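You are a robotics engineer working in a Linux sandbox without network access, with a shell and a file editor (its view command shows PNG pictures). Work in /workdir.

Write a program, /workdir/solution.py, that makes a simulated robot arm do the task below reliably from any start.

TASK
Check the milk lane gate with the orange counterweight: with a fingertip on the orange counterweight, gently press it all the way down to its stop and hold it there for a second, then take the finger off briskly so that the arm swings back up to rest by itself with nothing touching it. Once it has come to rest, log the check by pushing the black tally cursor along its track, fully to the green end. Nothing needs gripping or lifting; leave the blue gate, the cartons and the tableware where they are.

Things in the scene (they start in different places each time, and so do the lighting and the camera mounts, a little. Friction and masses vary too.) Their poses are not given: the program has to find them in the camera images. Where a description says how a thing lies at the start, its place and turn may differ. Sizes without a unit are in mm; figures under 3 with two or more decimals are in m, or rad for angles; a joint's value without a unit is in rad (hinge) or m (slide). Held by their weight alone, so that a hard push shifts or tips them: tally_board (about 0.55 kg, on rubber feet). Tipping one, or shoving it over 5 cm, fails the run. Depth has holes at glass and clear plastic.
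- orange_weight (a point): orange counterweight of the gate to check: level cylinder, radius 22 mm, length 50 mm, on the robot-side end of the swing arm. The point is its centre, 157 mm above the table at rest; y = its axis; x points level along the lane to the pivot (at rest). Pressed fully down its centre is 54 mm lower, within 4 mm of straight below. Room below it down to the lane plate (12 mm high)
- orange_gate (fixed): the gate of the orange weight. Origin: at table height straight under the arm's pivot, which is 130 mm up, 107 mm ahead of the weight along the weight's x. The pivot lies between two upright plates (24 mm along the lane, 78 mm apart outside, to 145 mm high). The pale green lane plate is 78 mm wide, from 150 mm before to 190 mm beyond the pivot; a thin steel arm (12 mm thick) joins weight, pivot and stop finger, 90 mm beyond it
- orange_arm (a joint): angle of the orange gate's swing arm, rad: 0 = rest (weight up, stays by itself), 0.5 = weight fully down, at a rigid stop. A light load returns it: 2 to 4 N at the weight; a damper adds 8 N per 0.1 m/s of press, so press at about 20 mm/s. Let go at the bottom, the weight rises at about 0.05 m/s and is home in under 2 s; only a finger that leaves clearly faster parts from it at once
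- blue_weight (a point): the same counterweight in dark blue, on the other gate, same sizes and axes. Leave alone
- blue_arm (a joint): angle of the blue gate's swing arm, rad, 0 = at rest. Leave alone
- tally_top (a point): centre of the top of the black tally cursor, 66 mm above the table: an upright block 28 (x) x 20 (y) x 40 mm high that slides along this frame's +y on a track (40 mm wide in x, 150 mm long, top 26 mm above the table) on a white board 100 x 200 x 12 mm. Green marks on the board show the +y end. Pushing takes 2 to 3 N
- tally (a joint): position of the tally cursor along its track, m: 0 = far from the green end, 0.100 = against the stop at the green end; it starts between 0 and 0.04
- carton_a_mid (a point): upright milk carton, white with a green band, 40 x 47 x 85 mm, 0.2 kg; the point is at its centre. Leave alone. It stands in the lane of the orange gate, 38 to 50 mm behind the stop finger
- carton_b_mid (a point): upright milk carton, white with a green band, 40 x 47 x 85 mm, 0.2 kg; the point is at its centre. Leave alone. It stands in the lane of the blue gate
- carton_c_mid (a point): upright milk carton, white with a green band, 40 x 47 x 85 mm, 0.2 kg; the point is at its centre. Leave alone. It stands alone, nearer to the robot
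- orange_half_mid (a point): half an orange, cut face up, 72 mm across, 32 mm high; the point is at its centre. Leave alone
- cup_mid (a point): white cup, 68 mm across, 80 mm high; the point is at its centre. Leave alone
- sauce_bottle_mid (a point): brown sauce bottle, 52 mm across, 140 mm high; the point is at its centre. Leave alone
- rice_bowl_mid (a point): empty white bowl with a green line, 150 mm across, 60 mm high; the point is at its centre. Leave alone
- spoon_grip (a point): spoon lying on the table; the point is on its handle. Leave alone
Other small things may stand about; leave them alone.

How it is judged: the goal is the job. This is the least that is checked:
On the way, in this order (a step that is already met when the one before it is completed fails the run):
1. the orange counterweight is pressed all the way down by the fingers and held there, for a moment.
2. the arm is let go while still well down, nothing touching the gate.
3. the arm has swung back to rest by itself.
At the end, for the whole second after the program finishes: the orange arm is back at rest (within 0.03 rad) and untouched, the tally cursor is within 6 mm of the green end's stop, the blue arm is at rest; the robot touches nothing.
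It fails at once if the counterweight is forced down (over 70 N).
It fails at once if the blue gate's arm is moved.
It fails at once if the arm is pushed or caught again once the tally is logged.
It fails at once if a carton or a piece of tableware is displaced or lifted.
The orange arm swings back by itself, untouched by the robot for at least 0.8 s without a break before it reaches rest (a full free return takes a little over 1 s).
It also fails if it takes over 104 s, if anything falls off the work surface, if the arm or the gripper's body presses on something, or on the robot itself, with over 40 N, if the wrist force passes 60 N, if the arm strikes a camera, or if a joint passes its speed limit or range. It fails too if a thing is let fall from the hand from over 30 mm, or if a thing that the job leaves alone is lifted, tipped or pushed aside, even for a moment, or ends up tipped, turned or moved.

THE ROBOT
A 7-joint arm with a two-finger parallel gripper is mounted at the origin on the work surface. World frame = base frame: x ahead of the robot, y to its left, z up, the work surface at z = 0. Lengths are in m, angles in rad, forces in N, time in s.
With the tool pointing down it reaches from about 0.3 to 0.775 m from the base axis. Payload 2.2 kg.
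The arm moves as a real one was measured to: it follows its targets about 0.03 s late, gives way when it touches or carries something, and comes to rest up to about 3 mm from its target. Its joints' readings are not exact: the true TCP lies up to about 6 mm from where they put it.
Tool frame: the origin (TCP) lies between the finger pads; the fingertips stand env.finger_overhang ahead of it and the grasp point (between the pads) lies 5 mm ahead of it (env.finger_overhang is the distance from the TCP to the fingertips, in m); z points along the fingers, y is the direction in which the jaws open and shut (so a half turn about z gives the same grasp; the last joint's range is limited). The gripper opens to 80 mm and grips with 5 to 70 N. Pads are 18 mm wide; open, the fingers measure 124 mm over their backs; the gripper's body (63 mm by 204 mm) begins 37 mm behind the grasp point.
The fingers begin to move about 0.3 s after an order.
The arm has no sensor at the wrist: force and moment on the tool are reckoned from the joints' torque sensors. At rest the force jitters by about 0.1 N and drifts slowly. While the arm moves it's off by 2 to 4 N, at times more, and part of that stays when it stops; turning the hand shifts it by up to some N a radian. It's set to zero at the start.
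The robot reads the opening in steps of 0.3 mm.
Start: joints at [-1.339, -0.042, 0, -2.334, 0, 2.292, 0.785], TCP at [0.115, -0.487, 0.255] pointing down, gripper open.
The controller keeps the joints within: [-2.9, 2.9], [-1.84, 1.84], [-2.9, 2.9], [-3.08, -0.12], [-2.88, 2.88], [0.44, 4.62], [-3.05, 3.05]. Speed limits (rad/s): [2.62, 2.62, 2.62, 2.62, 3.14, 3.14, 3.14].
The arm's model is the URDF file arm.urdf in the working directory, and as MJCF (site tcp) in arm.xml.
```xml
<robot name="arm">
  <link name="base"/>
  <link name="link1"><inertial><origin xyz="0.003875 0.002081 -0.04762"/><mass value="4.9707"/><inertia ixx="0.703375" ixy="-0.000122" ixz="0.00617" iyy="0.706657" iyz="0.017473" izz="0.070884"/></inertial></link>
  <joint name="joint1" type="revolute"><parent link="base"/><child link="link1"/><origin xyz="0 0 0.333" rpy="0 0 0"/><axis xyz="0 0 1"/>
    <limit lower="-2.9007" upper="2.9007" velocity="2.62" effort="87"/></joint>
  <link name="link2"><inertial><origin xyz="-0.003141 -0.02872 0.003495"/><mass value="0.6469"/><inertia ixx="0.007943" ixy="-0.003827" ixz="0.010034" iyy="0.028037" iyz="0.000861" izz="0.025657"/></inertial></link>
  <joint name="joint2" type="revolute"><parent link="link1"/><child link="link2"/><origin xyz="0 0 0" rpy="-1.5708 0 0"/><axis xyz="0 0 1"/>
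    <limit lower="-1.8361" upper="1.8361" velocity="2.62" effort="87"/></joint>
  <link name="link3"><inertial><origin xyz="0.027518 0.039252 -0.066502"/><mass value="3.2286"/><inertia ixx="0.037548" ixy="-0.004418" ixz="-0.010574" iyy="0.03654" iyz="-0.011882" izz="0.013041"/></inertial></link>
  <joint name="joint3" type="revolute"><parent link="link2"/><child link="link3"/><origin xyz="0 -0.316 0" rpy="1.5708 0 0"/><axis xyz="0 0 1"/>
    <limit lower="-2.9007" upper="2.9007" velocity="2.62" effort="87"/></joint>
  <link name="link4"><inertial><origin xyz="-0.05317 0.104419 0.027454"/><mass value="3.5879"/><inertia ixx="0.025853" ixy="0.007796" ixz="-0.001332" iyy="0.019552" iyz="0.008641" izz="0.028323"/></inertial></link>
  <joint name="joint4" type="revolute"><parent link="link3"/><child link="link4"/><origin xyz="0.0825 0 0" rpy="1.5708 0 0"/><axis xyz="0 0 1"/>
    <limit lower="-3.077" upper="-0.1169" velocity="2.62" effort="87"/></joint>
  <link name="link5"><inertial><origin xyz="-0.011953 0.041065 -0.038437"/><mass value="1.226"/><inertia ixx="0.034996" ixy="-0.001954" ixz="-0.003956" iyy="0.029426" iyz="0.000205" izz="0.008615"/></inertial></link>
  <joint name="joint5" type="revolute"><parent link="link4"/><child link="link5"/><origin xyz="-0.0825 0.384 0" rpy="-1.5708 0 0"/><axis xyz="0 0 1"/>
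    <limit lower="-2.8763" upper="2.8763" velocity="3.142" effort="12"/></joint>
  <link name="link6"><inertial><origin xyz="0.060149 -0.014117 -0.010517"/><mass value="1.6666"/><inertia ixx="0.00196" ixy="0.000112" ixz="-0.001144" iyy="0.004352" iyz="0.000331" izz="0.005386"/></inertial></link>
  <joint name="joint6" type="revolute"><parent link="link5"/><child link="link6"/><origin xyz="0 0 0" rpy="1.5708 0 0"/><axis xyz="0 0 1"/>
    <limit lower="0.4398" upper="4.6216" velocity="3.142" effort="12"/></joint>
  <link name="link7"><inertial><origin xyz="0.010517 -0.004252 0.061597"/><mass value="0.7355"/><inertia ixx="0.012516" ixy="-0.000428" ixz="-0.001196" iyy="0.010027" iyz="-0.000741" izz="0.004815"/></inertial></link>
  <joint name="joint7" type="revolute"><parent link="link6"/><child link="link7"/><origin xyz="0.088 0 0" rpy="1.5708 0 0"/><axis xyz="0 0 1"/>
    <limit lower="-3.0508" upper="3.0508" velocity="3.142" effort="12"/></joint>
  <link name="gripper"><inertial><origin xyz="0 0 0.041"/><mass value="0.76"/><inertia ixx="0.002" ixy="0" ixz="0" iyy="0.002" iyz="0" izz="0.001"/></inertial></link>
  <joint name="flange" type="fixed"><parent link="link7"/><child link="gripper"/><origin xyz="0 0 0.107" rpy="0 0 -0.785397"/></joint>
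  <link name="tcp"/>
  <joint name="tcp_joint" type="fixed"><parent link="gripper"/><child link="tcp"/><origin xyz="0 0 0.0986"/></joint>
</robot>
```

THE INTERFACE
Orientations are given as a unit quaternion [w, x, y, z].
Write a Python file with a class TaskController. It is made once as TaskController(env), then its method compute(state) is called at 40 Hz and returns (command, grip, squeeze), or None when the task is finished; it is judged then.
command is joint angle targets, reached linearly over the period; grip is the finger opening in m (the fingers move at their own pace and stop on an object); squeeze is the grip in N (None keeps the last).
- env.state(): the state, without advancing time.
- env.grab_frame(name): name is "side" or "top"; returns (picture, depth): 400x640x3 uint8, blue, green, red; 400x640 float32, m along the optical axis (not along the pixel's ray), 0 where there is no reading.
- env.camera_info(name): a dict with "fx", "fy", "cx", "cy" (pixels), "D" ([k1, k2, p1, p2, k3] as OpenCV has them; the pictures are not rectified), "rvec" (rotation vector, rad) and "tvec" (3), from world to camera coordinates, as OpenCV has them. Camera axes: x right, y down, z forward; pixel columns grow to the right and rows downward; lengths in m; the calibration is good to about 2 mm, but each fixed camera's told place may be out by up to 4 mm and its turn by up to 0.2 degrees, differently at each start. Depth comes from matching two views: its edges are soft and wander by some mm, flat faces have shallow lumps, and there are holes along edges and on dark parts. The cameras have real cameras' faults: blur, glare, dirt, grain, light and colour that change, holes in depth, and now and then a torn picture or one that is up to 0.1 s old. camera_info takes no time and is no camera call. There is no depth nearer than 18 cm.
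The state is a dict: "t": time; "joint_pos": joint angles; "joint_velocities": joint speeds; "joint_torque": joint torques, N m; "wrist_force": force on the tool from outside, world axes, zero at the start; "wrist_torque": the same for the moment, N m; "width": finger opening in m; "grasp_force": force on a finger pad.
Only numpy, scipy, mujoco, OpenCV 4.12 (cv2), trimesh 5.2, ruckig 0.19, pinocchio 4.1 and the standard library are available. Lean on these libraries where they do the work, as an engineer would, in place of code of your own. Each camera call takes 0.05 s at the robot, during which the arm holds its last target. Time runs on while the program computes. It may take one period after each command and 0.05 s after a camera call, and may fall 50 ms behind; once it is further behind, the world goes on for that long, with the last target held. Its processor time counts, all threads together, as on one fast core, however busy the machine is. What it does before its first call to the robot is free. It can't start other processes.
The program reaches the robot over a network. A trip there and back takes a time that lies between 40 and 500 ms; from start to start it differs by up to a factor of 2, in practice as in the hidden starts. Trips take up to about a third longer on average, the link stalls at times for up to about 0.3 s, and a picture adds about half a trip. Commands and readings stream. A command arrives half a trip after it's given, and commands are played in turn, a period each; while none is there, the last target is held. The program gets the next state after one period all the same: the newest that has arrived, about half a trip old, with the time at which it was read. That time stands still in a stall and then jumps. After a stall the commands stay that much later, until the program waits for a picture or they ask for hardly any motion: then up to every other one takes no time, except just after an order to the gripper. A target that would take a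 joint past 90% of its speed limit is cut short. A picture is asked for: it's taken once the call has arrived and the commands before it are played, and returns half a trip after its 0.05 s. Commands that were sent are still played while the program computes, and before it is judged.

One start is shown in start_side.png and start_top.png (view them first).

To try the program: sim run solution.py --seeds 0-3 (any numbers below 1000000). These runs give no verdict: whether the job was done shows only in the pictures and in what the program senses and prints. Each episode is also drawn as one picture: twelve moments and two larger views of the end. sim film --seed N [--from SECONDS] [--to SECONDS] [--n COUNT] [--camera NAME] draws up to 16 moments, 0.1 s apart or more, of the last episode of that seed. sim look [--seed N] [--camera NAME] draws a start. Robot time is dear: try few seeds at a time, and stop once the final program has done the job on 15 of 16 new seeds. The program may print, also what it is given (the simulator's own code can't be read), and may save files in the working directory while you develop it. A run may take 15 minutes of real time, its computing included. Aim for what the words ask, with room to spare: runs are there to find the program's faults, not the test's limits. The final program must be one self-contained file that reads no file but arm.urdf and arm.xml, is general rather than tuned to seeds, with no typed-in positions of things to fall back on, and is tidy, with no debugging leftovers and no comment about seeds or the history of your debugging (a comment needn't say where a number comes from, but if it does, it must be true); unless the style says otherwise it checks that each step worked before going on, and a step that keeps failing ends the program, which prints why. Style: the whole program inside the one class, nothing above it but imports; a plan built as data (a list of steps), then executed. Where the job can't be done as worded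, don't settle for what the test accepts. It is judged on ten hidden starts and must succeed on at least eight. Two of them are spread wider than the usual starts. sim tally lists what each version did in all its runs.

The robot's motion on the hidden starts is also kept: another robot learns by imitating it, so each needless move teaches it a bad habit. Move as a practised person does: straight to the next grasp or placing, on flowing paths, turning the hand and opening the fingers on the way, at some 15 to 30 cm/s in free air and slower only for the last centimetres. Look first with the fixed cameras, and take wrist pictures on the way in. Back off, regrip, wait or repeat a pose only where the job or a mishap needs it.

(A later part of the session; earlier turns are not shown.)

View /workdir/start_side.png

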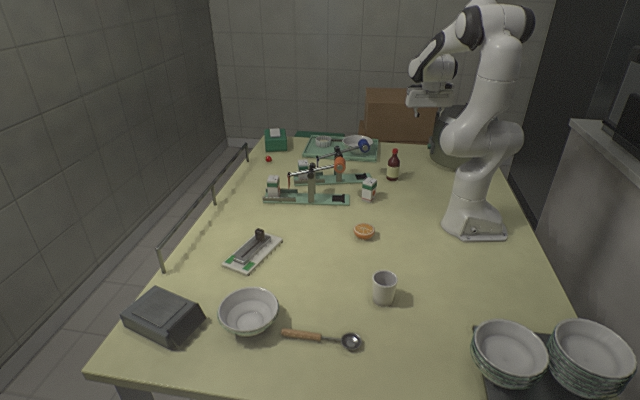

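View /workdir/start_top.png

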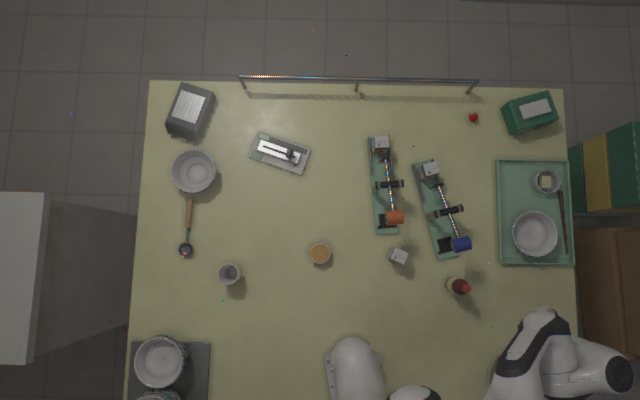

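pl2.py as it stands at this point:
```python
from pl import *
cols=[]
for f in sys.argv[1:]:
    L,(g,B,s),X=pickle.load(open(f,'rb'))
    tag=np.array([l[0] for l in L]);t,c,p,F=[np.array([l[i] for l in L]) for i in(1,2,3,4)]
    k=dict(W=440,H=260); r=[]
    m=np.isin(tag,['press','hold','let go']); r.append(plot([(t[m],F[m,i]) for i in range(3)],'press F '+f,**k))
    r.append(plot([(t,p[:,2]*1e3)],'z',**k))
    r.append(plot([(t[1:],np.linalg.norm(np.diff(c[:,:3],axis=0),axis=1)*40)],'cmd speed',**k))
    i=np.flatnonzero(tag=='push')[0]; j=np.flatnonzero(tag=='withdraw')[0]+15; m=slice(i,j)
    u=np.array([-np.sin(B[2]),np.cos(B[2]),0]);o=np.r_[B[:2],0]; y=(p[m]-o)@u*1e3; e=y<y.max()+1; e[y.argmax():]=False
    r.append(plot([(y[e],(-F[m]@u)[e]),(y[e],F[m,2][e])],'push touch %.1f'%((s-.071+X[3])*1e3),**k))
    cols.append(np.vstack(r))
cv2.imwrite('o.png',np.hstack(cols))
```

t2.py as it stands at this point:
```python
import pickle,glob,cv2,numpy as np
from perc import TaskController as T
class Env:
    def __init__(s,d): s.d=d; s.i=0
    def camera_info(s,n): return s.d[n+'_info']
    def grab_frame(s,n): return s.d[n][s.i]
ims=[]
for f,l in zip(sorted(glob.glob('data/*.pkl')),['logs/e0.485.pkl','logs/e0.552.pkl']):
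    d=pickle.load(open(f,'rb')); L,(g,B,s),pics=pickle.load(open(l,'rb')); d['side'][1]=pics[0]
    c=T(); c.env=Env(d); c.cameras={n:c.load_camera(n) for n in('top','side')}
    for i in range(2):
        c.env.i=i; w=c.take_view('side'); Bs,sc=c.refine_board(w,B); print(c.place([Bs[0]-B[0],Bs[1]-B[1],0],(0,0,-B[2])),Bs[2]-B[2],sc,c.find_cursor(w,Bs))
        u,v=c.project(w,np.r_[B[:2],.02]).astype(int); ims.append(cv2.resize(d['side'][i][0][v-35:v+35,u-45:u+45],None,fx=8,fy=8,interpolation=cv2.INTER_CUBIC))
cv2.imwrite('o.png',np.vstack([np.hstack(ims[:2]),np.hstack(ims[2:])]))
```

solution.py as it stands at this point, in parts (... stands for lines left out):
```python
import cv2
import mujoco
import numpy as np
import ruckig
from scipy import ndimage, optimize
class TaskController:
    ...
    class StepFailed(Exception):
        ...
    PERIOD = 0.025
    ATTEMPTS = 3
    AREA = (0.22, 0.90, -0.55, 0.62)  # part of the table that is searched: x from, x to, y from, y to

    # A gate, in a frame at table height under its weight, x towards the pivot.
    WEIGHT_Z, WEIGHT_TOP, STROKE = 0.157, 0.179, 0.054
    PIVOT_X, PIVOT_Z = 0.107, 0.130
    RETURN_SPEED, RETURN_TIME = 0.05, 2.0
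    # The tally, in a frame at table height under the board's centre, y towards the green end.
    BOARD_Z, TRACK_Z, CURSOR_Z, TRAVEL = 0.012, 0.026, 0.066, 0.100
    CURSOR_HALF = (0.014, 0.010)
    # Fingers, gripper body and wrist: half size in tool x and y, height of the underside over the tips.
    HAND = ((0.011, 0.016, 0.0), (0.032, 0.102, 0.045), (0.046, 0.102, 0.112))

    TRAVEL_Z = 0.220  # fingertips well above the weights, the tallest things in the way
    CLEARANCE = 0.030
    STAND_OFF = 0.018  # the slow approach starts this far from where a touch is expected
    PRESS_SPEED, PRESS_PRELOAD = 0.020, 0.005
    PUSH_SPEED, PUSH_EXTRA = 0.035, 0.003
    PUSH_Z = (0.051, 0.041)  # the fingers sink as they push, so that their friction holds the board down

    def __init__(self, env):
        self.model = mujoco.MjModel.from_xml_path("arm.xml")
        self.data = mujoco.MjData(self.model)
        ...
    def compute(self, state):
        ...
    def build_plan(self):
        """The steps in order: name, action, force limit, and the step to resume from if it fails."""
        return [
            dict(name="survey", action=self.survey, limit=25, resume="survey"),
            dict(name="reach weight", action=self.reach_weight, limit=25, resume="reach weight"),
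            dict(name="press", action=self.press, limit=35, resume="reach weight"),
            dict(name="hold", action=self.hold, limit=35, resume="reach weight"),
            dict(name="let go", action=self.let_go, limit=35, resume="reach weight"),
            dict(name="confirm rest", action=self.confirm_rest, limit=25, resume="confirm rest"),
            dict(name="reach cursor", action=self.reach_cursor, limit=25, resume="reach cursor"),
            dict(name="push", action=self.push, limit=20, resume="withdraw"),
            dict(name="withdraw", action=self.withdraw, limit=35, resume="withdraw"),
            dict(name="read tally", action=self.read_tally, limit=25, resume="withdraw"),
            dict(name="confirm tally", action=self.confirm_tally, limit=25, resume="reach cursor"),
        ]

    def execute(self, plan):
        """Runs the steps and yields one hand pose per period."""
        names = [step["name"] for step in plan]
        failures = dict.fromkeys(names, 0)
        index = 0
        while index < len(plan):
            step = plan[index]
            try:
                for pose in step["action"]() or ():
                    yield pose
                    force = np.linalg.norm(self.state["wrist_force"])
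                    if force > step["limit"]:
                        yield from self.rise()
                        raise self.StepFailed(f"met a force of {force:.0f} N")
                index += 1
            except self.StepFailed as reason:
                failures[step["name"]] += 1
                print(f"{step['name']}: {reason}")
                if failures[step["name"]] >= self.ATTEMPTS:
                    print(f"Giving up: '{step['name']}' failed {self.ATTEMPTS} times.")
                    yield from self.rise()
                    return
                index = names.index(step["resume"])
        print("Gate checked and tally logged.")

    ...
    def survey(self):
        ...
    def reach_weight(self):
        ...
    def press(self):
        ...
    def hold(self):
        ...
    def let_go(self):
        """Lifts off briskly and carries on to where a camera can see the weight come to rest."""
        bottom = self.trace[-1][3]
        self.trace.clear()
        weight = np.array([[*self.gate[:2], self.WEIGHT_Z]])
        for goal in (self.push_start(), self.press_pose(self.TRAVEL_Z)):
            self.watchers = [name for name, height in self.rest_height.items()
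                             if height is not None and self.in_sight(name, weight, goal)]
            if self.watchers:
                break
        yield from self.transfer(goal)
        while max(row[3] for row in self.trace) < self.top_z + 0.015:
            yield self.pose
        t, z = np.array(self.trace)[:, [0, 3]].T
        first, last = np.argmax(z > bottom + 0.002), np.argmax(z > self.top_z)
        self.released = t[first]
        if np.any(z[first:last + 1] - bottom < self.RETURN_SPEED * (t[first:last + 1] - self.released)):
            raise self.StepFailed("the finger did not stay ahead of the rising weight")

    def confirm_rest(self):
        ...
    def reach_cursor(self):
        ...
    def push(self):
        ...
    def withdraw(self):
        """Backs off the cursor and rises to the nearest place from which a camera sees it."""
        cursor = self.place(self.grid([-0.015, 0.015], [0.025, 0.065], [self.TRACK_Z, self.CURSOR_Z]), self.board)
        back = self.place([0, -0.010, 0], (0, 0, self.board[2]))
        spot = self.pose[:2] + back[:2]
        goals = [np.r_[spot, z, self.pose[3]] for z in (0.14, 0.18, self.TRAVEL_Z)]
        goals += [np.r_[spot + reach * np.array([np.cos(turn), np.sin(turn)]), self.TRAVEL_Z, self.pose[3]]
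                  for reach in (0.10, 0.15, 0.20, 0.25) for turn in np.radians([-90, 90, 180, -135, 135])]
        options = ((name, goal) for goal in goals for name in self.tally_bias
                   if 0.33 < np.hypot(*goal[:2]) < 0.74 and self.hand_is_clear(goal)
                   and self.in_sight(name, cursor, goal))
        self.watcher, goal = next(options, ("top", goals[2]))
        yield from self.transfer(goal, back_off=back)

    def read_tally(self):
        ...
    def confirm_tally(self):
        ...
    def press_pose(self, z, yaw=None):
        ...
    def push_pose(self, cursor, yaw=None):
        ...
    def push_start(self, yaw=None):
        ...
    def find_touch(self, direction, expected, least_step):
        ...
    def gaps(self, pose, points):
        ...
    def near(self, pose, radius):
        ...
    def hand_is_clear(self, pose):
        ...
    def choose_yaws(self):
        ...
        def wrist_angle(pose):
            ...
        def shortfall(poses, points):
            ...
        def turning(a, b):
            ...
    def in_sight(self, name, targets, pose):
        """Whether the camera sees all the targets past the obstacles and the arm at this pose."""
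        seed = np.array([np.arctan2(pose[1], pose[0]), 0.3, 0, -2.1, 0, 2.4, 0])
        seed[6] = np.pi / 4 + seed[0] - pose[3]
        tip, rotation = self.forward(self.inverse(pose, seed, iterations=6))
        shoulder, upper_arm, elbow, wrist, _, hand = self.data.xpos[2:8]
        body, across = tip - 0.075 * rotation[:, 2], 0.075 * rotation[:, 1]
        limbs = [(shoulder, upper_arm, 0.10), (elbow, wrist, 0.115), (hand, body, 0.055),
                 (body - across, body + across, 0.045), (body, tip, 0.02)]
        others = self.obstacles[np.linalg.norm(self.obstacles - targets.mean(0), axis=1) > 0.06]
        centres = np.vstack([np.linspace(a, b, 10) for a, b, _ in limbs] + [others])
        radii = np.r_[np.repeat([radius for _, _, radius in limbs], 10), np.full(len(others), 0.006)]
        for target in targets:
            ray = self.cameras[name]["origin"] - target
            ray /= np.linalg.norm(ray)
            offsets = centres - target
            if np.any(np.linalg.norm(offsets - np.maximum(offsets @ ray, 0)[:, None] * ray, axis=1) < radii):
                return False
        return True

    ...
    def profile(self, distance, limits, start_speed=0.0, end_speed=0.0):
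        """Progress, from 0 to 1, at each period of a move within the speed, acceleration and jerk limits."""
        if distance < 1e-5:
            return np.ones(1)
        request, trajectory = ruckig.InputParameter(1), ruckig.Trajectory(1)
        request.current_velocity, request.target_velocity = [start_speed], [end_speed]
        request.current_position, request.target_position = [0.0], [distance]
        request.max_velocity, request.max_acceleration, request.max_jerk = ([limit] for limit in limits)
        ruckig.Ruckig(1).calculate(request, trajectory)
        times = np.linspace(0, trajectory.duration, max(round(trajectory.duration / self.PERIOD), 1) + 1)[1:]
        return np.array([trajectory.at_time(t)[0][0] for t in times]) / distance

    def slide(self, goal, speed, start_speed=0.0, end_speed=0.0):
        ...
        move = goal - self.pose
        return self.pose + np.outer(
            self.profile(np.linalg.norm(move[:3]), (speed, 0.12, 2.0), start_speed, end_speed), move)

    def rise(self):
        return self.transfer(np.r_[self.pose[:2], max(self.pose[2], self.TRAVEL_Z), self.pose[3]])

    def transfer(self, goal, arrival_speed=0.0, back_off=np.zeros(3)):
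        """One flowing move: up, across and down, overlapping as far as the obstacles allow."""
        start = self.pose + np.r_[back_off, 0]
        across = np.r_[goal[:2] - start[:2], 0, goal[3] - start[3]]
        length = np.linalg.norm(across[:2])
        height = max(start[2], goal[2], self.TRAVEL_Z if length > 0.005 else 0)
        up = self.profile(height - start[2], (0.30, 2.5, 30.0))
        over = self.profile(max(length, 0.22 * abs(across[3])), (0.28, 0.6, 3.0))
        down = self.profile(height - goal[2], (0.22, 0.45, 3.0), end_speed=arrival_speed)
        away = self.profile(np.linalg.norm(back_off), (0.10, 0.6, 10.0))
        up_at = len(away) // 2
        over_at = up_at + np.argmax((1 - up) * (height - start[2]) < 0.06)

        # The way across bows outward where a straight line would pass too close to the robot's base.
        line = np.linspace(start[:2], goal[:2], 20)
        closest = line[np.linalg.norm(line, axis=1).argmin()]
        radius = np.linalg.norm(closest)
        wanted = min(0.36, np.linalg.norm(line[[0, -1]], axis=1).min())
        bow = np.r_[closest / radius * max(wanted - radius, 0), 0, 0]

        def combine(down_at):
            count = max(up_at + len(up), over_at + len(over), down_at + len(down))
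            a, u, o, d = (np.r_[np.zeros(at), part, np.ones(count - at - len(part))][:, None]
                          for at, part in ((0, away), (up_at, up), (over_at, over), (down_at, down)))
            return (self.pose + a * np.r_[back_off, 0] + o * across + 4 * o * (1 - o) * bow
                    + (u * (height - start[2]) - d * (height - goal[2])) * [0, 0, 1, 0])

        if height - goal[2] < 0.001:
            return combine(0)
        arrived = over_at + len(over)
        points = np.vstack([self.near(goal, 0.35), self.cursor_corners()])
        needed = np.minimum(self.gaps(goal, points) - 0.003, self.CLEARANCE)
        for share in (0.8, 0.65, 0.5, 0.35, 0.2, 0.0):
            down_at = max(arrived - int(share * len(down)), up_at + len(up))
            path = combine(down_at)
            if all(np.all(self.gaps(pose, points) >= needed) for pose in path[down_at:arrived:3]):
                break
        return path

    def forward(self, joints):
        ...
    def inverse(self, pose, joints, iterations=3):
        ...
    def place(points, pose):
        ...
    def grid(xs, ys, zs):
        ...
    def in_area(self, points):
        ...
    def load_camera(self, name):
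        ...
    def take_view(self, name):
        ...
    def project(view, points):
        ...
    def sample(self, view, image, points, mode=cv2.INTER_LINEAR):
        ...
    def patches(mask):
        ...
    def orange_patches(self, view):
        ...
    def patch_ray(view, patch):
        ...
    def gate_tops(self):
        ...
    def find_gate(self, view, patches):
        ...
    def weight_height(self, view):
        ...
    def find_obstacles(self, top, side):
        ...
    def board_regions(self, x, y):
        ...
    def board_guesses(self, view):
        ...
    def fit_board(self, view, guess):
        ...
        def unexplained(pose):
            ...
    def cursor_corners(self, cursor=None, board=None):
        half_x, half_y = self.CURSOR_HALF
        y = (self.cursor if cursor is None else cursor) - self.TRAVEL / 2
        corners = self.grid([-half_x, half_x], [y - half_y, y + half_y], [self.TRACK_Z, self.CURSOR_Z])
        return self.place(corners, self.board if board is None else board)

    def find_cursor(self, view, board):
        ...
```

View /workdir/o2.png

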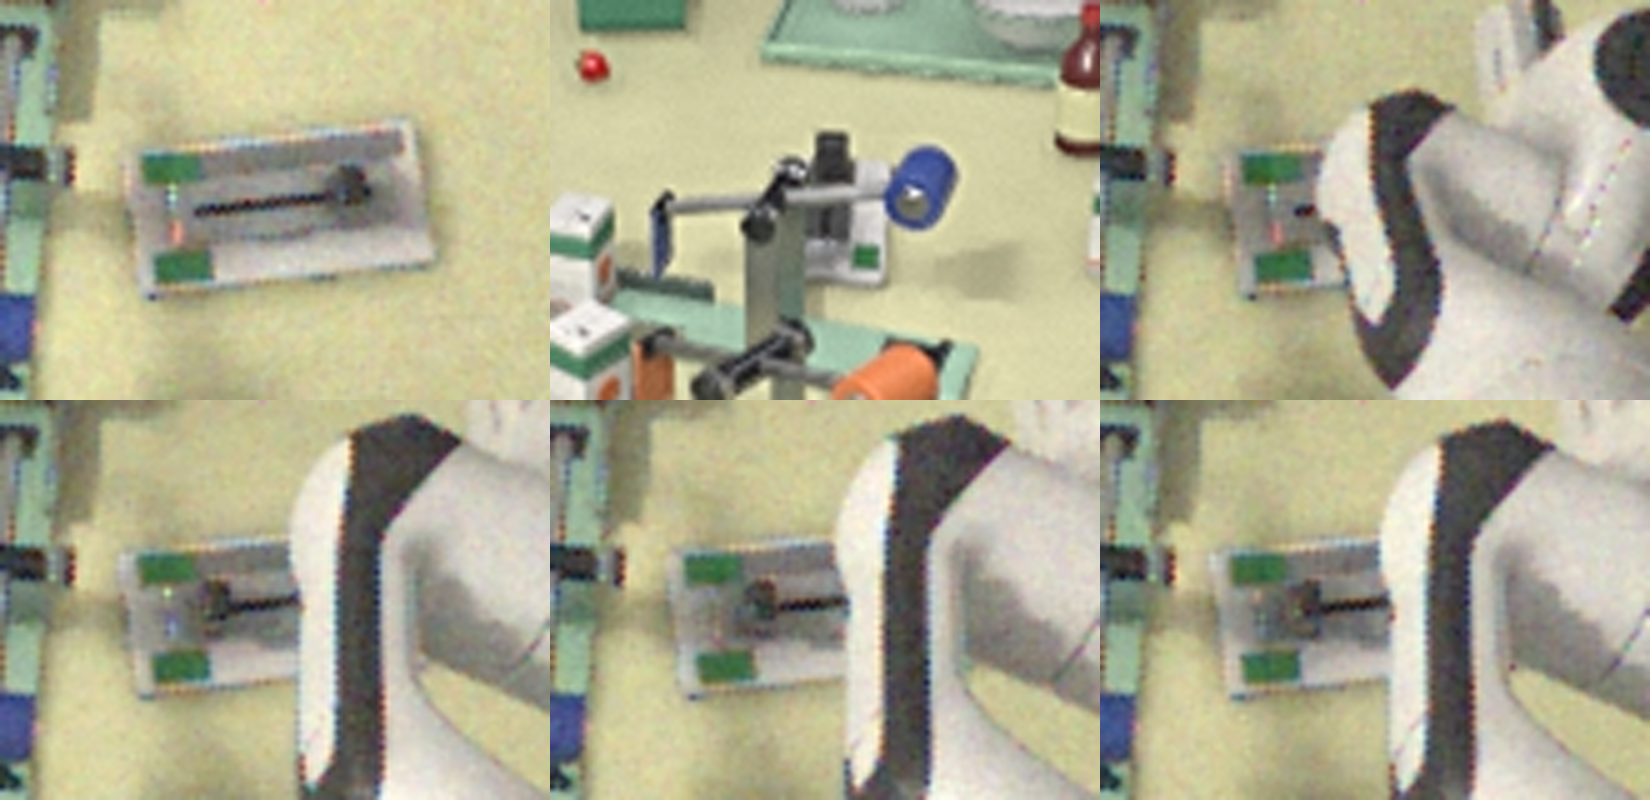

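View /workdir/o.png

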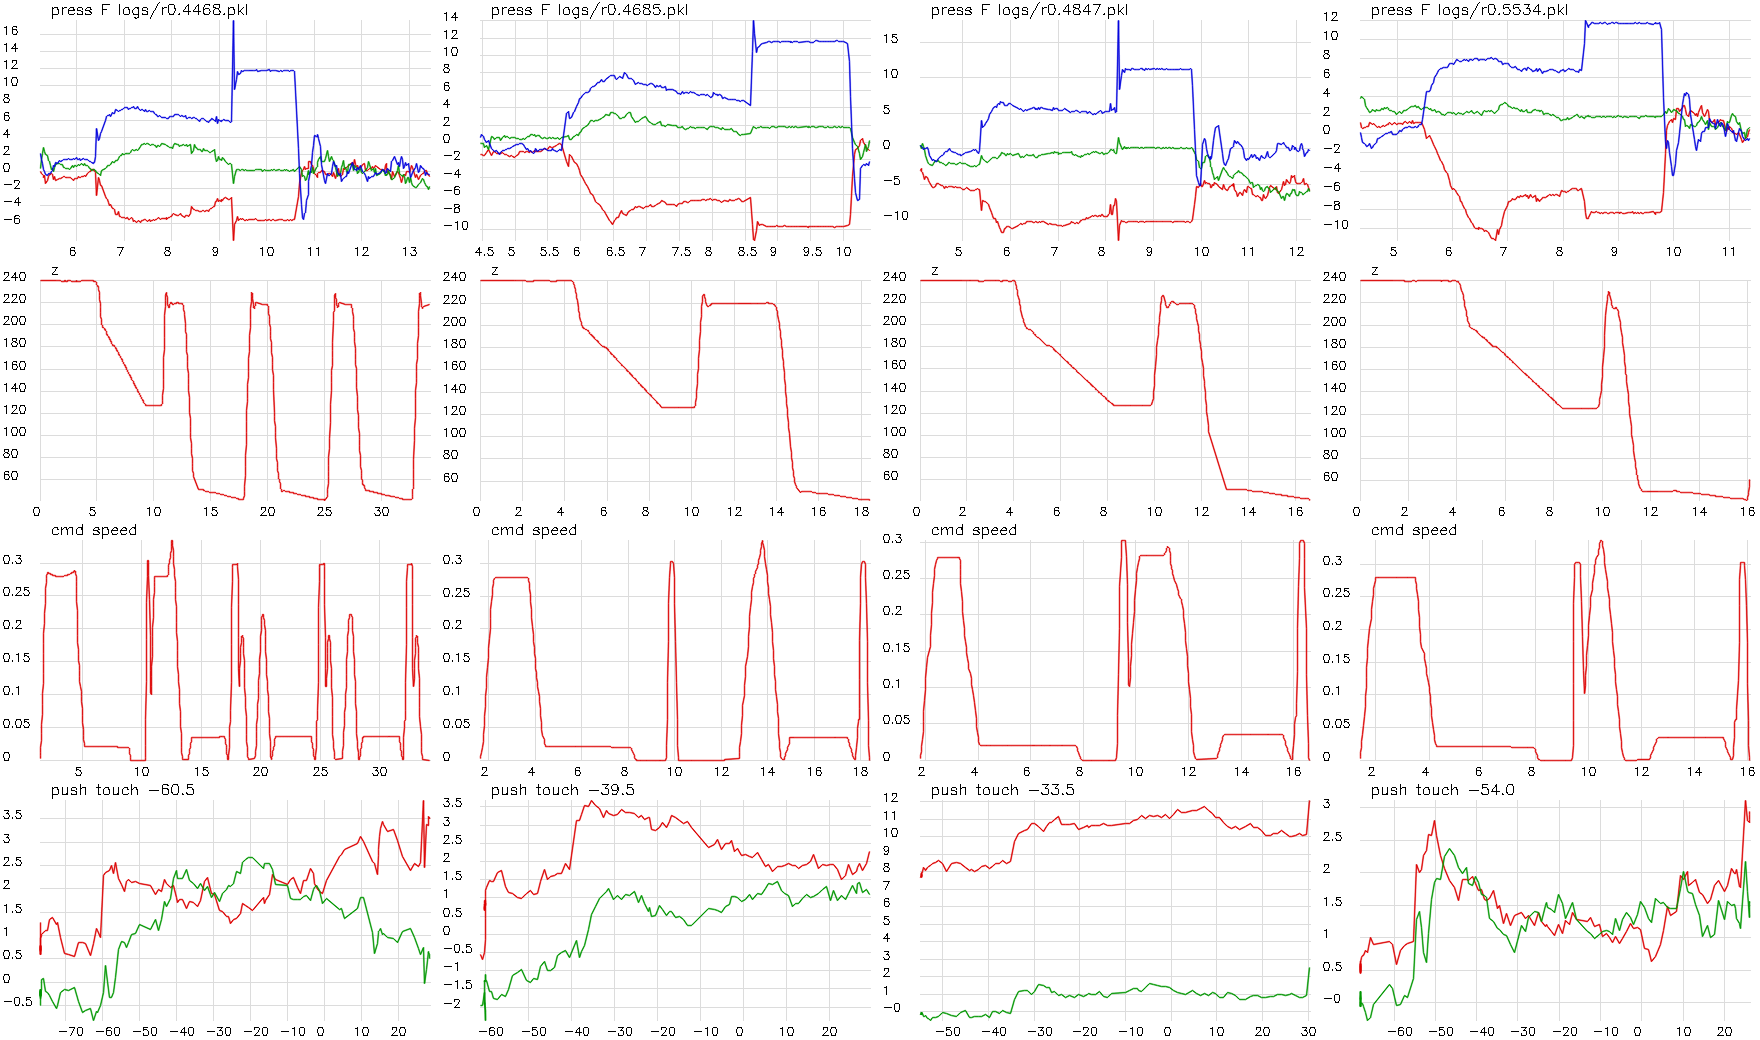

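```bash
cd /workdir; python3 - <<'E'
s=open('solution.py').read()
def rep(a,b):
    global s
    assert s.count(a)==1,a
    s=s.replace(a,b)
rep('''            step = plan[index]
''','''            step, force_before = plan[index], np.array(self.state["wrist_force"])
''')
rep('np.linalg.norm(self.state["wrist_force"])','np.linalg.norm(self.state["wrist_force"] - force_before)')
rep("name, action, force limit, and","name, action, limit on the change of force, and")
rep('action=self.push, limit=20','action=self.push, limit=15')
rep("RETURN_SPEED, RETURN_TIME = 0.05, 2.0","RETURN_SPEED, RETURN_TIME = 0.05, 1.4")
rep("0.020, 0.005","0.020, 0.006")
rep('''        for goal in (self.push_start(), self.press_pose(self.TRAVEL_Z)):
''','''        start = self.push_start()
        for goal in (start, np.r_[start[:2], self.TRAVEL_Z, start[3]], self.press_pose(self.TRAVEL_Z)):
''')
rep('''            if self.watchers:
                break
        yield from self.transfer(goal)''','''            if self.watchers:
                break
        yield from self.transfer(goal, lift_acceleration=2.5)''')
rep('''from which a camera sees it."""
        cursor = self.place(self.grid([-0.015, 0.015], [0.025, 0.065], [self.TRACK_Z, self.CURSOR_Z]), self.board)''','''from which a camera sees the whole track."""
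        track = self.place(self.grid([-0.02, 0.02], [-0.075, 0, 0.075], [self.TRACK_Z, self.CURSOR_Z]), self.board)''')
rep("self.in_sight(name, cursor, goal)","self.in_sight(name, track, goal)")
rep("(0.10, 0.15, 0.20, 0.25)","(0.10, 0.15, 0.20, 0.25, 0.30)")
rep('''        limbs = [(shoulder, upper_arm, 0.10), (elbow, wrist, 0.115), (hand, body, 0.055),
                 (body - across, body + across, 0.045), (body, tip, 0.02)]''','''        _, sideways, forearm = self.data.xmat[5].reshape(3, 3).T
        strut = wrist + 0.085 * sideways
        limbs = [(shoulder, upper_arm, 0.10), (upper_arm, elbow, 0.11), (elbow, wrist - 0.25 * forearm, 0.08),
                 (wrist - 0.25 * forearm, wrist, 0.07), (wrist - 0.22 * forearm + 0.04 * sideways, strut, 0.06),
                 (hand - 0.05 * rotation[:, 2], body, 0.06), (body - across, body + across, 0.045), (body, tip, 0.02)]''')
rep('''        """Progress, from 0 to 1, at each period of a move within the speed, acceleration and jerk limits."""''','''        """Progress, from 0 to 1, at each period of a move within limits of speed, acceleration and jerk."""''')
rep('''        ruckig.Ruckig(1)''','''        request.min_acceleration = [-min(limits[1], self.BRAKING)]
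        ruckig.Ruckig(1)''')
rep('''    CLEARANCE = 0.030
''','''    CLEARANCE = 0.030
    BRAKING = 0.7  # m/s^2; the arm overshoots when it is stopped harder
''')
rep("def transfer(self, goal, arrival_speed=0.0, back_off=np.zeros(3)):","def transfer(self, goal, arrival_speed=0.0, lift_acceleration=0.8, back_off=(0, 0, 0)):")
rep("(0.30, 2.5, 30.0)","(0.30, lift_acceleration, 12 * lift_acceleration)")
rep("(height - start[2]) < 0.06)","(height - start[2]) < 0.08)")
open('solution.py','w').write(s)
E
python3 off.py | grep -v ^d| cut -c1-170; cat solution.py wrap.txt > dev.py; rm logs/r*; sim run dev.py --seeds 2-5
```

```text
      ['2.3s/2ms', '4.0s/0ms', '2.9s/2ms', '2.7s/0ms', '0.9s/4ms'] ['top'] ['side'] side [-0.005 -0.009  0.097  0.   ] qd [0.572 0.611 0.    0.413 0.001 0.514 0.369] q7 0
      ['3.0s/1ms', '4.0s/0ms', '2.2s/2ms', '3.1s/0ms', '1.1s/9ms'] ['top'] ['side'] side [ 0.    -0.01   0.137  0.   ] qd [0.643 0.619 0.    0.499 0.001 0.604 1.765] q7 0
      ['2.4s/1ms', '4.0s/0ms', '2.2s/2ms', '3.2s/0ms', '1.9s/21ms'] ['top'] ['side'] top [-0.106  0.096  0.177  0.   ] qd [0.597 0.763 0.    0.389 0.001 0.776 1.422] q7 0
      ['3.8s/2ms', '4.0s/0ms', '3.3s/2ms', '3.5s/0ms', '2.1s/20ms'] ['top', 'side'] ['side'] top [-0.001 -0.21   0.178  0.   ] qd [0.778 0.724 0.    0.667 0.001 0.581 0.4
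      ['2.9s/2ms', '4.0s/0ms', '2.2s/2ms', '2.9s/0ms', '1.1s/8ms'] ['top', 'side'] ['side'] side [ 0.001 -0.01   0.137  0.   ] qd [0.717 0.85  0.    0.808 0.001 0.678 0.9
      ['3.8s/2ms', '4.0s/0ms', '3.2s/2ms', '3.4s/0ms', '2.1s/40ms'] ['top', 'side'] ['side'] top [ 0.001 -0.21   0.178  0.   ] qd [0.777 0.718 0.    0.546 0.001 0.636 0.5
      ['3.6s/1ms', '4.0s/0ms', '2.5s/2ms', '3.1s/0ms', '0.9s/5ms'] ['top', 'side'] ['side'] side [-0.005 -0.009  0.097  0.   ] qd [0.781 0.755 0.    0.449 0.001 0.683 1.0
      ['2.4s/2ms', '4.0s/0ms', '3.1s/2ms', '2.9s/0ms', '1.1s/8ms'] ['top'] ['side'] side [ 0.    -0.01   0.137  0.   ] qd [0.628 0.769 0.    0.613 0.    0.621 0.709] q7 0
      ['2.1s/1ms', '4.0s/0ms', '2.7s/2ms', '3.6s/0ms', '1.1s/7ms'] ['top', 'side'] ['side'] side [ 0.005 -0.009  0.138  0.   ] qd [0.579 0.696 0.    0.468 0.001 0.581 0.8
      ['2.1s/1ms', '4.0s/0ms', '3.5s/2ms', '3.4s/0ms', '1.1s/8ms'] ['top'] ['side'] side [-0.005 -0.009  0.138  0.   ] qd [0.58  0.692 0.    0.522 0.    0.514 0.373] q7 0
      ['3.8s/1ms', '4.0s/0ms', '2.8s/2ms', '2.9s/0ms', '2.1s/22ms'] ['top', 'side'] ['side'] top [-0.005 -0.209  0.177  0.   ] qd [0.777 0.746 0.    0.443 0.001 0.661 0.6
      ['2.5s/2ms', '4.0s/0ms', '2.8s/2ms', '3.2s/0ms', '0.9s/5ms'] ['top', 'side'] ['side'] side [-0.002 -0.01   0.097  0.   ] qd [0.701 0.85  0.    0.756 0.    0.733 0.5
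      ['2.8s/2ms', '4.0s/0ms', '2.7s/3ms', '2.9s/0ms', '1.1s/19ms'] ['top'] ['side'] side [-0.001 -0.01   0.137  0.   ] qd [0.621 0.703 0.    0.557 0.    0.543 0.466] q7 
      ['2.5s/1ms', '4.0s/0ms', '2.8s/2ms', '3.1s/0ms', '0.9s/5ms'] ['top'] ['side'] side [-0.002 -0.01   0.097  0.   ] qd [0.613 0.683 0.    0.439 0.    0.566 0.397] q7 -
seed 2: ran (32.55 s, 1.04 s of it while the program computed)
  peaks (forces smoothed over 0.04 s; joint_speed as a share of its limit): {'wrist_N': 14.4, 'joint_speed': 0.3}
  printed:
    rest check top 1.0
    confirm tally: the cursor is 5 mm short of its stop
    confirm tally: the cursor is 5 mm short of its stop
    confirm tally: the cursor is 8 mm short of its stop
    Giving up: 'confirm tally' failed 3 times.
    id 0.4468 top_z 181.0 offset 0.0 s0 12 s_end 92 (top) board moved 0.3 12.4
    survey 0.0 | reach weight 0.0 | press 5.6 | hold 9.6 | let go 10.7 | confirm rest 13.8 | reach cursor 13.8 | push 13.8 | withdraw 17.7 | read tally 19.8 | confirm tally 19.8 | reach cursor 19.8 | push 21.9 | withdraw 23.1 | read tally 25.2 | confirm tally 25.2 | reach cursor 25.2 | push 27.2 | withdraw 28.4 | read tally 30.5 | confirm tally 30.5
seed 3: ran (19.03 s, 1.05 s of it while the program computed)
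  peaks (forces smoothed over 0.04 s; joint_speed as a share of its limit): {'wrist_N': 18.17, 'joint_speed': 0.36}
  printed:
    rest check top 0.3
    Gate checked and tally logged.
    id 0.4685 top_z 181.0 offset 0.0 s0 29 s_end 99 (side) board moved -0.1 0.1
    survey 0.0 | reach weight 0.0 | press 4.8 | hold 8.7 | let go 9.9 | confirm rest 12.0 | reach cursor 12.0 | push 12.0 | withdraw 15.7 | read tally 16.7 | confirm tally 16.7
seed 4: ran (21.86 s, 0.99 s of it while the program computed)
  peaks (forces smoothed over 0.04 s; joint_speed as a share of its limit): {'wrist_N': 15.95, 'joint_speed': 0.4}
  printed:
    rest check top 0.1
    Gate checked and tally logged.
    id 0.4699 top_z 181.0 offset -5.0 s0 9 s_end 98 (top) board moved -0.0 0.1
    survey 0.0 | reach weight 0.0 | press 5.7 | hold 9.5 | let go 10.8 | confirm rest 14.0 | reach cursor 14.0 | push 14.0 | withdraw 17.9 | read tally 19.9 | confirm tally 19.9
seed 5: ran (18.12 s, 1.12 s of it while the program computed)
  peaks (forces smoothed over 0.04 s; joint_speed as a share of its limit): {'wrist_N': 15.24, 'joint_speed': 0.46}
  printed:
    rest check top -2.2
    Gate checked and tally logged.
    id 0.4833 top_z 181.5 offset 1.5 s0 19 s_end 98 (side) board moved 0.3 4.8
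    survey 0.1 | reach weight 0.1 | press 4.3 | hold 8.1 | let go 9.3 | confirm rest 11.3 | reach cursor 11.3 | push 11.3 | withdraw 15.1 | read tally 16.2 | confirm tally 16.2
seed 2 drawn, picture: /workdir/pics/film_24_2.png
seed 3 drawn, picture: /workdir/pics/film_24_3.png
seed 4 drawn, picture: /workdir/pics/film_24_4.png
seed 5 drawn, picture: /workdir/pics/film_24_5.png
4 run
```

```bash
cd /workdir; cat > t5.py <<'E'
import pickle,sys,cv2,numpy as np
from solution import TaskController as T
class Env:
    finger_overhang=.0136
    def state(s): return s.st
    def camera_info(s,n): return s.infos[n]
    def grab_frame(s,n): return s.fr
ims=[]
for f in sys.argv[1:]:
    L,(g,B,s),(views,infos,st,*_)=pickle.load(open(f,'rb'))
    e=Env(); e.st=st; e.infos=infos; c=T(e)
    cam=views[-1][0]
    for n,tag,fr in views:
        if n!=cam or tag=='confirm rest': continue
        e.fr=fr; v=c.take_view(n); b,sc=c.fit_board(v,B); cu,co=c.find_cursor(v,b); print(f,n,tag,(b-B).round(4),round(sc,2),round(cu,4),round(co,2))
        u,w=c.project(v,np.r_[B[:2],.02]).astype(int); a=fr[0][w-24:w+24,u-36:u+36]; a=np.clip(a*(220/np.percentile(a,95)),0,255).astype('u1')
        a=cv2.resize(a,None,fx=8,fy=8,interpolation=cv2.INTER_CUBIC)
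        P=lambda X:((c.project(v,X)-[u-36,w-24]+.5)*8).astype('i4')
        for p in P(c.cursor_corners(cu,b)): cv2.circle(a,p,2,(0,0,255),-1)
        for p in P(c.place(np.vstack([c.grid([-.05,.05],[-.1,.1],[.012]),c.grid([0],[-.06,.06],[.026]),c.grid([-.02,.02],[-.075,.075],[.026])]),b)): cv2.circle(a,p,2,(255,0,0),-1)
        ims.append(a)
ims=(ims+[ims[0]*0]*9)[:9]
cv2.imwrite('o2.png',np.vstack([np.hstack(ims[i:i+3]) for i in(0,3,6)]))
E
python3 t5.py logs/r0.4468.pkl logs/r0.4699.pkl logs/r0.4833.pkl; python3 pl2.py logs/r*
```

View /workdir/o2.png

View /workdir/o.png

```text
logs/r0.4468.pkl top survey [0.0001 0.     0.0009] 0.69 0.012 0.27
logs/r0.4468.pkl top read tally [-0.0003  0.0047 -0.0048] 0.67 0.095 0.2
logs/r0.4468.pkl top read tally [-0.0002  0.0083 -0.0075] 0.66 0.095 0.18
logs/r0.4468.pkl top read tally [-0.0008  0.0125 -0.0114] 0.66 0.092 0.18
logs/r0.4699.pkl top survey [0. 0. 0.] 0.63 0.009 0.31
logs/r0.4699.pkl top read tally [ 0.      0.0001 -0.0027] 0.63 0.098 0.28
logs/r0.4833.pkl side survey [ 0.0033 -0.0011  0.0181] 0.74 0.027 0.61
logs/r0.4833.pkl side read tally [0.0034 0.0035 0.0198] 0.78 0.106 0.49
```

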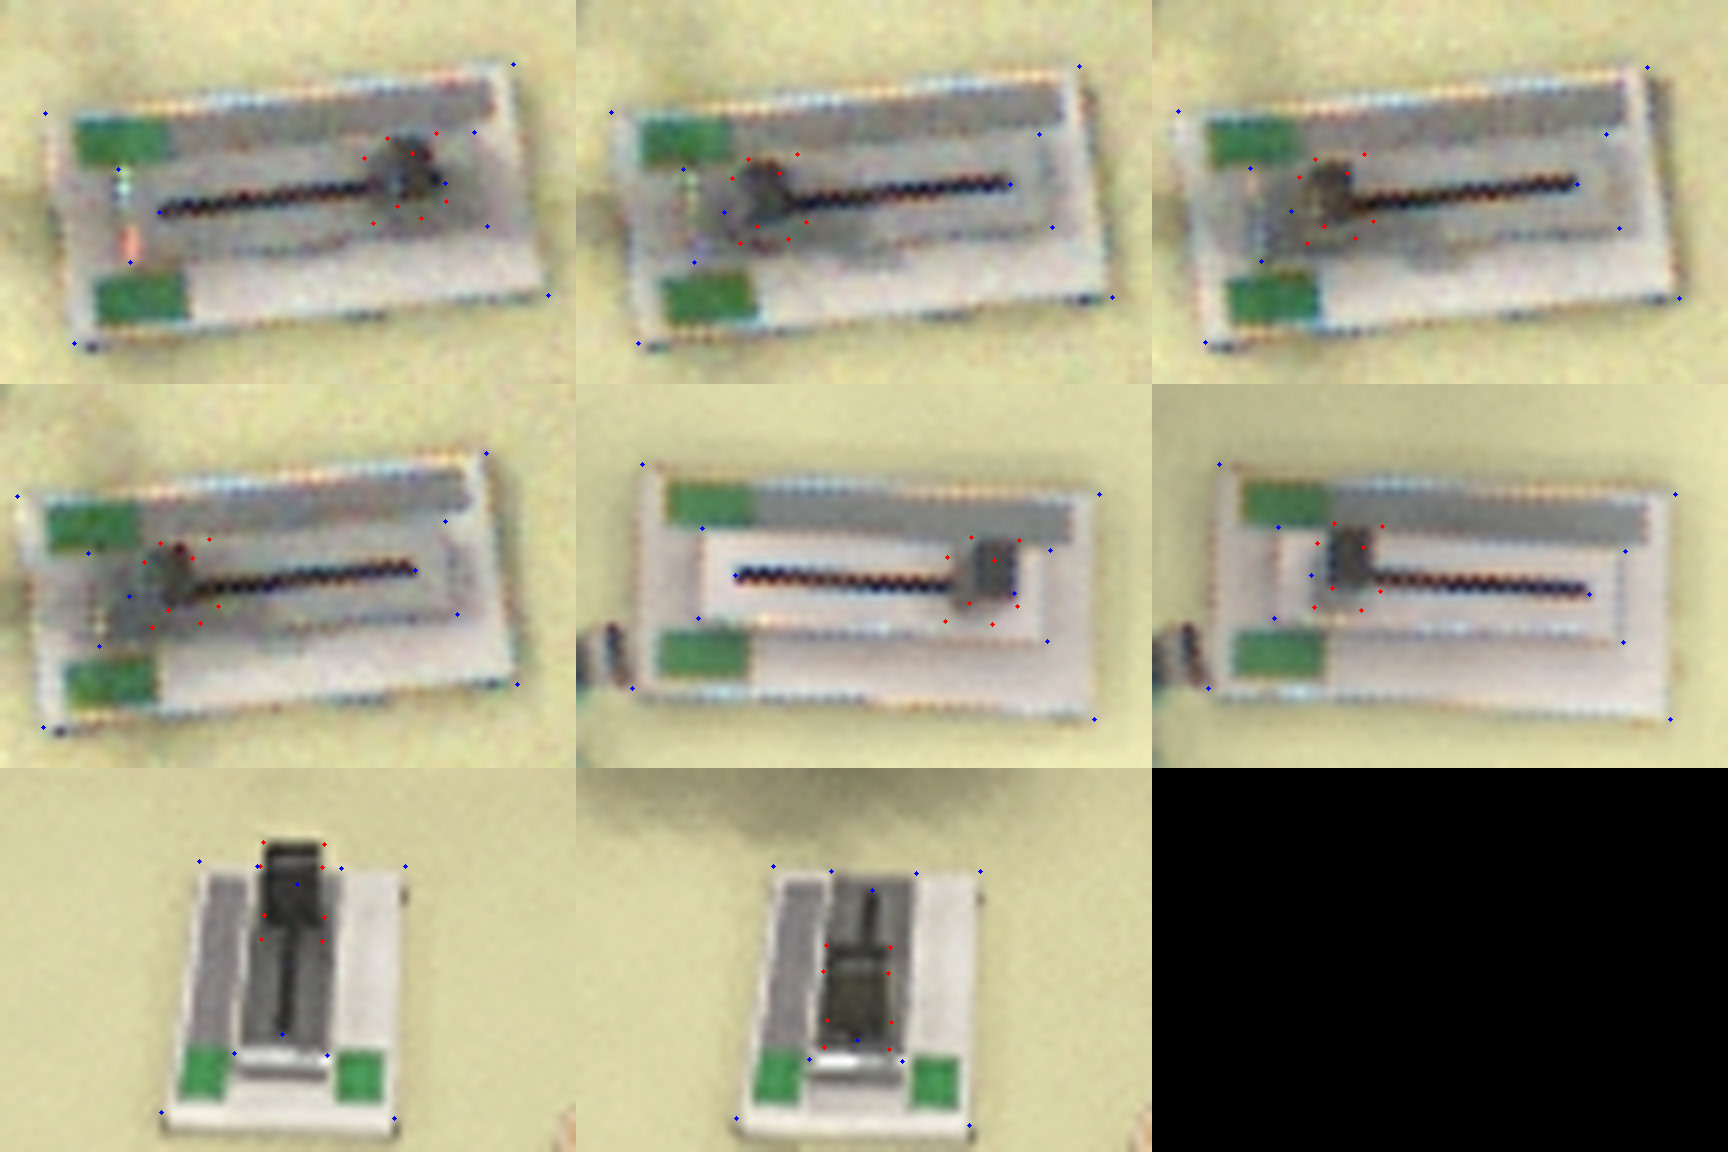

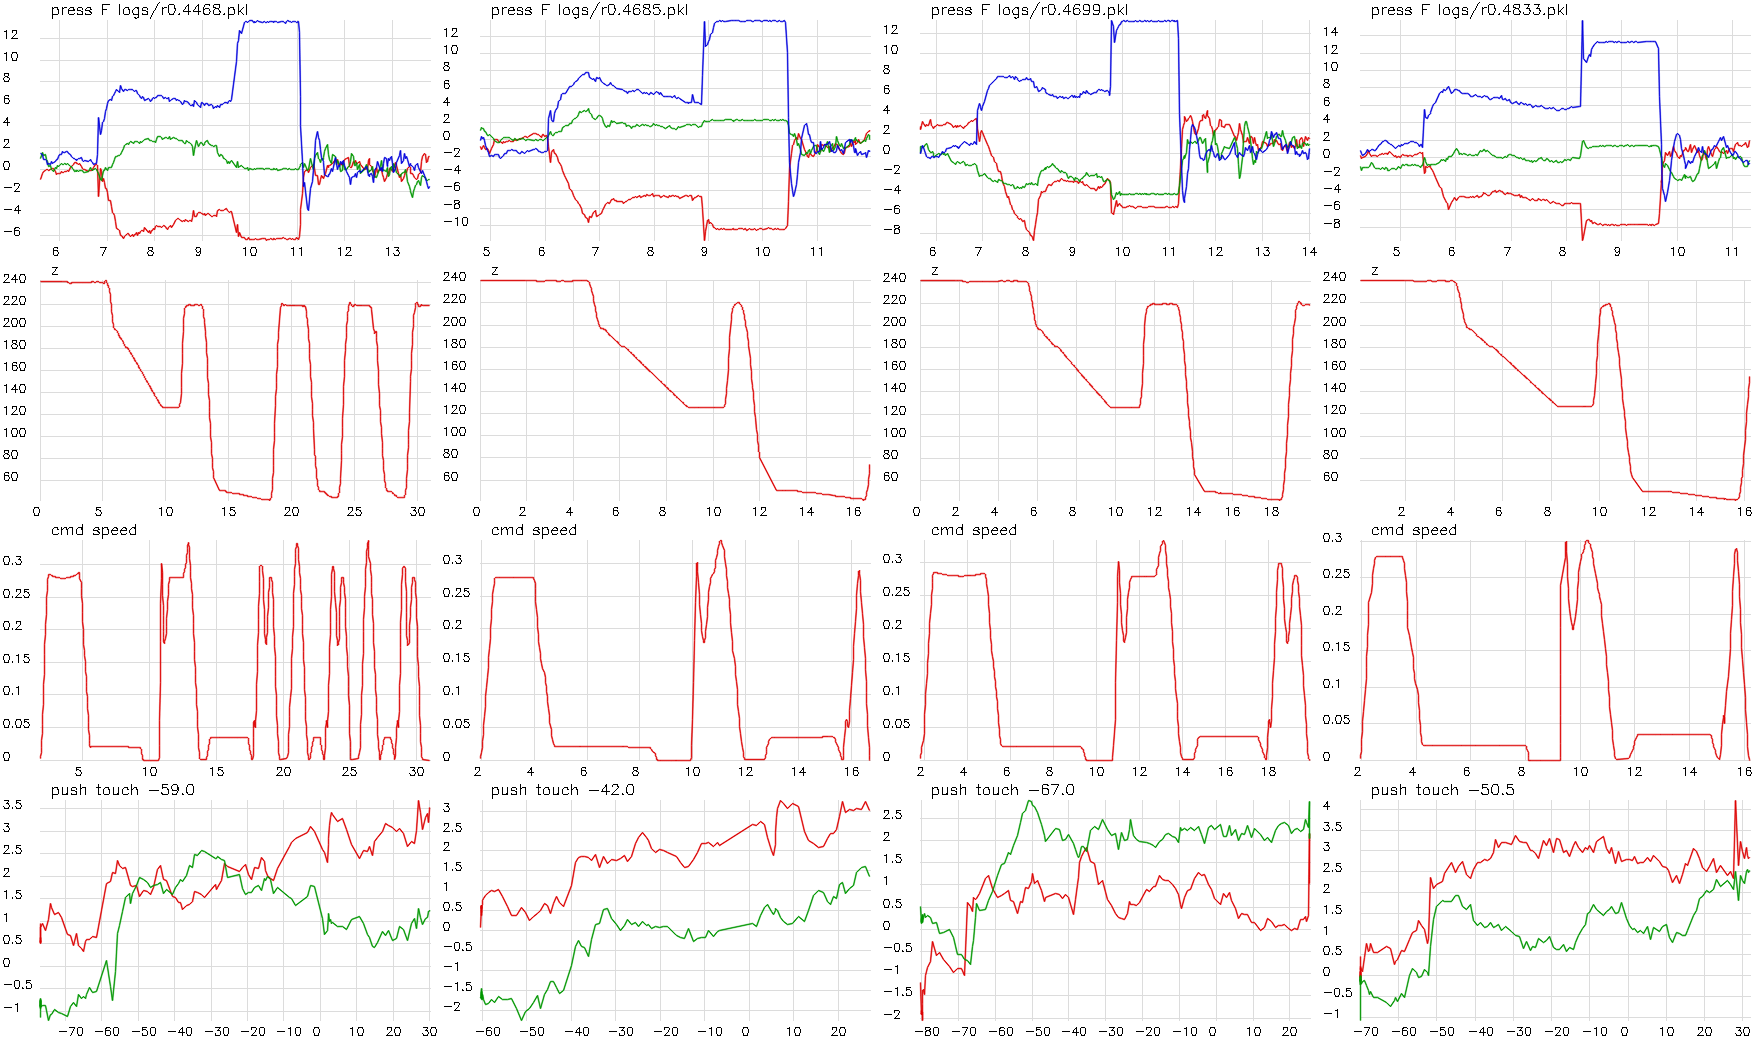

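```bash
cd /workdir; cat > t6.py <<'E'
import pickle,glob,cv2,numpy as np
src=open('solution.py').read()
def variant(z,z2=.066):
    ns={}; exec(src.replace("[self.TRACK_Z, self.CURSOR_Z])\n        return self.place(corners","[%f, %f])\n        return self.place(corners"%(z,z2)),ns); return ns['TaskController']
V=[variant(.026),variant(.046),variant(.056),variant(.064)]
class Env:
    finger_overhang=.0136
    def state(s): return s.st
    def camera_info(s,n): return s.infos[n]
    def grab_frame(s,n): return s.fr
def ev(e,B,name='top'):
    cs=[K(e) for K in V]; v=cs[0].take_view(name); b,_=cs[0].fit_board(v,B)
    return b,[c.find_cursor(v,b) for c in cs]
fmt=lambda r:' | '.join('%.0f %.2f'%(a*1e3,b) for a,b in r)
for f in sorted(glob.glob('logs/r*')):
    L,(g,B,s),(views,infos,st,*_)=pickle.load(open(f,'rb')); e=Env(); e.st=st; e.infos=infos
    for n,tag,fr in views:
        if n=='top' and tag!='confirm rest': e.fr=fr; print(f,tag,fmt(ev(e,B)[1]))
    tag=np.array([l[0] for l in L]);t,c,p,F=[np.array([l[i] for l in L]) for i in(1,2,3,4)]
    i=np.flatnonzero(tag=='push')[0]; j=np.flatnonzero(tag=='withdraw')[0]
    u=np.array([-np.sin(B[2]),np.cos(B[2]),0]); y=(p[i:j]-np.r_[B[:2],0])@u-(s-.071); Fy=-F[i:j]@u
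    for w in(.003,.004,.005):
        A=np.arange(-.014,.0141,.0005); S=[Fy[(y>a)&(y<a+w)].mean()-np.median(Fy[(y<a)&(y>a-w)]) for a in A]; k=np.nanargmax(S)
        print('     w',w,A[k].round(4),round(S[k],2),'2nd',np.nanmax(np.where(abs(A-A[k])>.005,S,-9)).round(2))
for f in sorted(glob.glob('data/*.pkl')):
    d=pickle.load(open(f,'rb')); e=Env(); e.st=d['st']; e.infos={n:d[n+'_info'] for n in('top','side')}; e.fr=d['top'][0]
    c=V[0](e); v=c.take_view('top'); B=max((c.fit_board(v,x) for x in c.board_guesses(v)),key=lambda x:x[1])[0]
    r=ev(e,B)[1]; e.fr=d['side'][0]; print(f[5:9],B.round(2),fmt(r),' side',fmt(ev(e,B,'side')[1][:1]))
E
python3 t6.py 2>&1 | grep -v -i warn
```

```text
logs/r0.4468.pkl survey 12 0.27 | 13 0.26 | 13 0.26 | 13 0.26
logs/r0.4468.pkl read tally 95 0.20 | 96 0.21 | 97 0.22 | 97 0.22
logs/r0.4468.pkl read tally 95 0.18 | 96 0.18 | 96 0.19 | 98 0.20
logs/r0.4468.pkl read tally 92 0.18 | 94 0.18 | 95 0.18 | 96 0.19
     w 0.003 0.0 1.34 2nd 0.44
     w 0.004 0.0005 1.47 2nd 0.43
     w 0.005 -0.001 1.51 2nd 0.36
logs/r0.4685.pkl survey 29 0.21 | 29 0.21 | 29 0.21 | 29 0.20
     w 0.003 0.002 0.99 2nd 0.24
     w 0.004 0.0025 1.05 2nd 0.24
     w 0.005 0.0025 1.13 2nd 0.33
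logs/r0.4699.pkl survey 9 0.31 | 10 0.32 | 10 0.32 | 10 0.32
logs/r0.4699.pkl read tally 98 0.28 | 100 0.30 | 100 0.30 | 101 0.31
     w 0.003 -0.005 1.48 2nd 0.45
     w 0.004 -0.0045 1.57 2nd 1.19
     w 0.005 -0.0045 1.64 2nd 1.12
logs/r0.4833.pkl survey 19 0.27 | 19 0.28 | 19 0.28 | 20 0.28
     w 0.003 0.0015 1.3 2nd 0.57
     w 0.004 0.002 1.37 2nd 0.72
     w 0.005 0.003 1.4 2nd 0.71
d000 [ 0.54  0.2  -0.5 ] 36 0.07 | 35 0.07 | 35 0.07 | 34 0.07  side 37 0.52
d001 [0.51 0.21 0.01] 21 0.23 | 21 0.24 | 20 0.24 | 20 0.25  side 26 0.56
d002 [0.48 0.05 0.05] 19 0.27 | 20 0.28 | 20 0.28 | 20 0.28  side 28 0.61
d003 [ 0.6  -0.22 -0.09] 9 0.31 | 10 0.32 | 10 0.32 | 10 0.32  side 10 0.38
d004 [0.65 0.21 0.12] 29 0.21 | 29 0.21 | 29 0.21 | 29 0.20  side 34 0.52
d005 [ 0.56 -0.19  0.1 ] 12 0.27 | 13 0.25 | 13 0.25 | 13 0.25  side 110 0.11
d006 [ 0.62 -0.02 -0.49] 22 0.32 | 22 0.35 | 22 0.34 | 22 0.33  side 22 0.62
d007 [0.6  0.36 0.02] 29 0.36 | 28 0.37 | 27 0.35 | 27 0.33  side 34 0.42
d008 [0.61 0.1  0.49] 4 0.33 | 5 0.35 | 5 0.35 | 5 0.36  side 8 0.55
d009 [ 0.53  0.34 -0.53] 12 0.33 | 11 0.33 | 11 0.33 | 10 0.32  side 17 0.49
d010 [ 0.6  -0.05 -0.48] 28 0.15 | 29 0.16 | 29 0.16 | 29 0.16  side 29 0.50
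d011 [ 0.65  0.3  -0.16] 17 0.32 | 17 0.31 | 16 0.31 | 16 0.30  side 22 0.27
d012 [ 0.65  0.33 -0.08] 31 0.32 | 29 0.34 | 29 0.33 | 29 0.31  side 35 0.75
d013 [ 0.61  0.31 -0.22] 23 0.28 | 22 0.29 | 22 0.28 | 22 0.28  side 28 0.50
```

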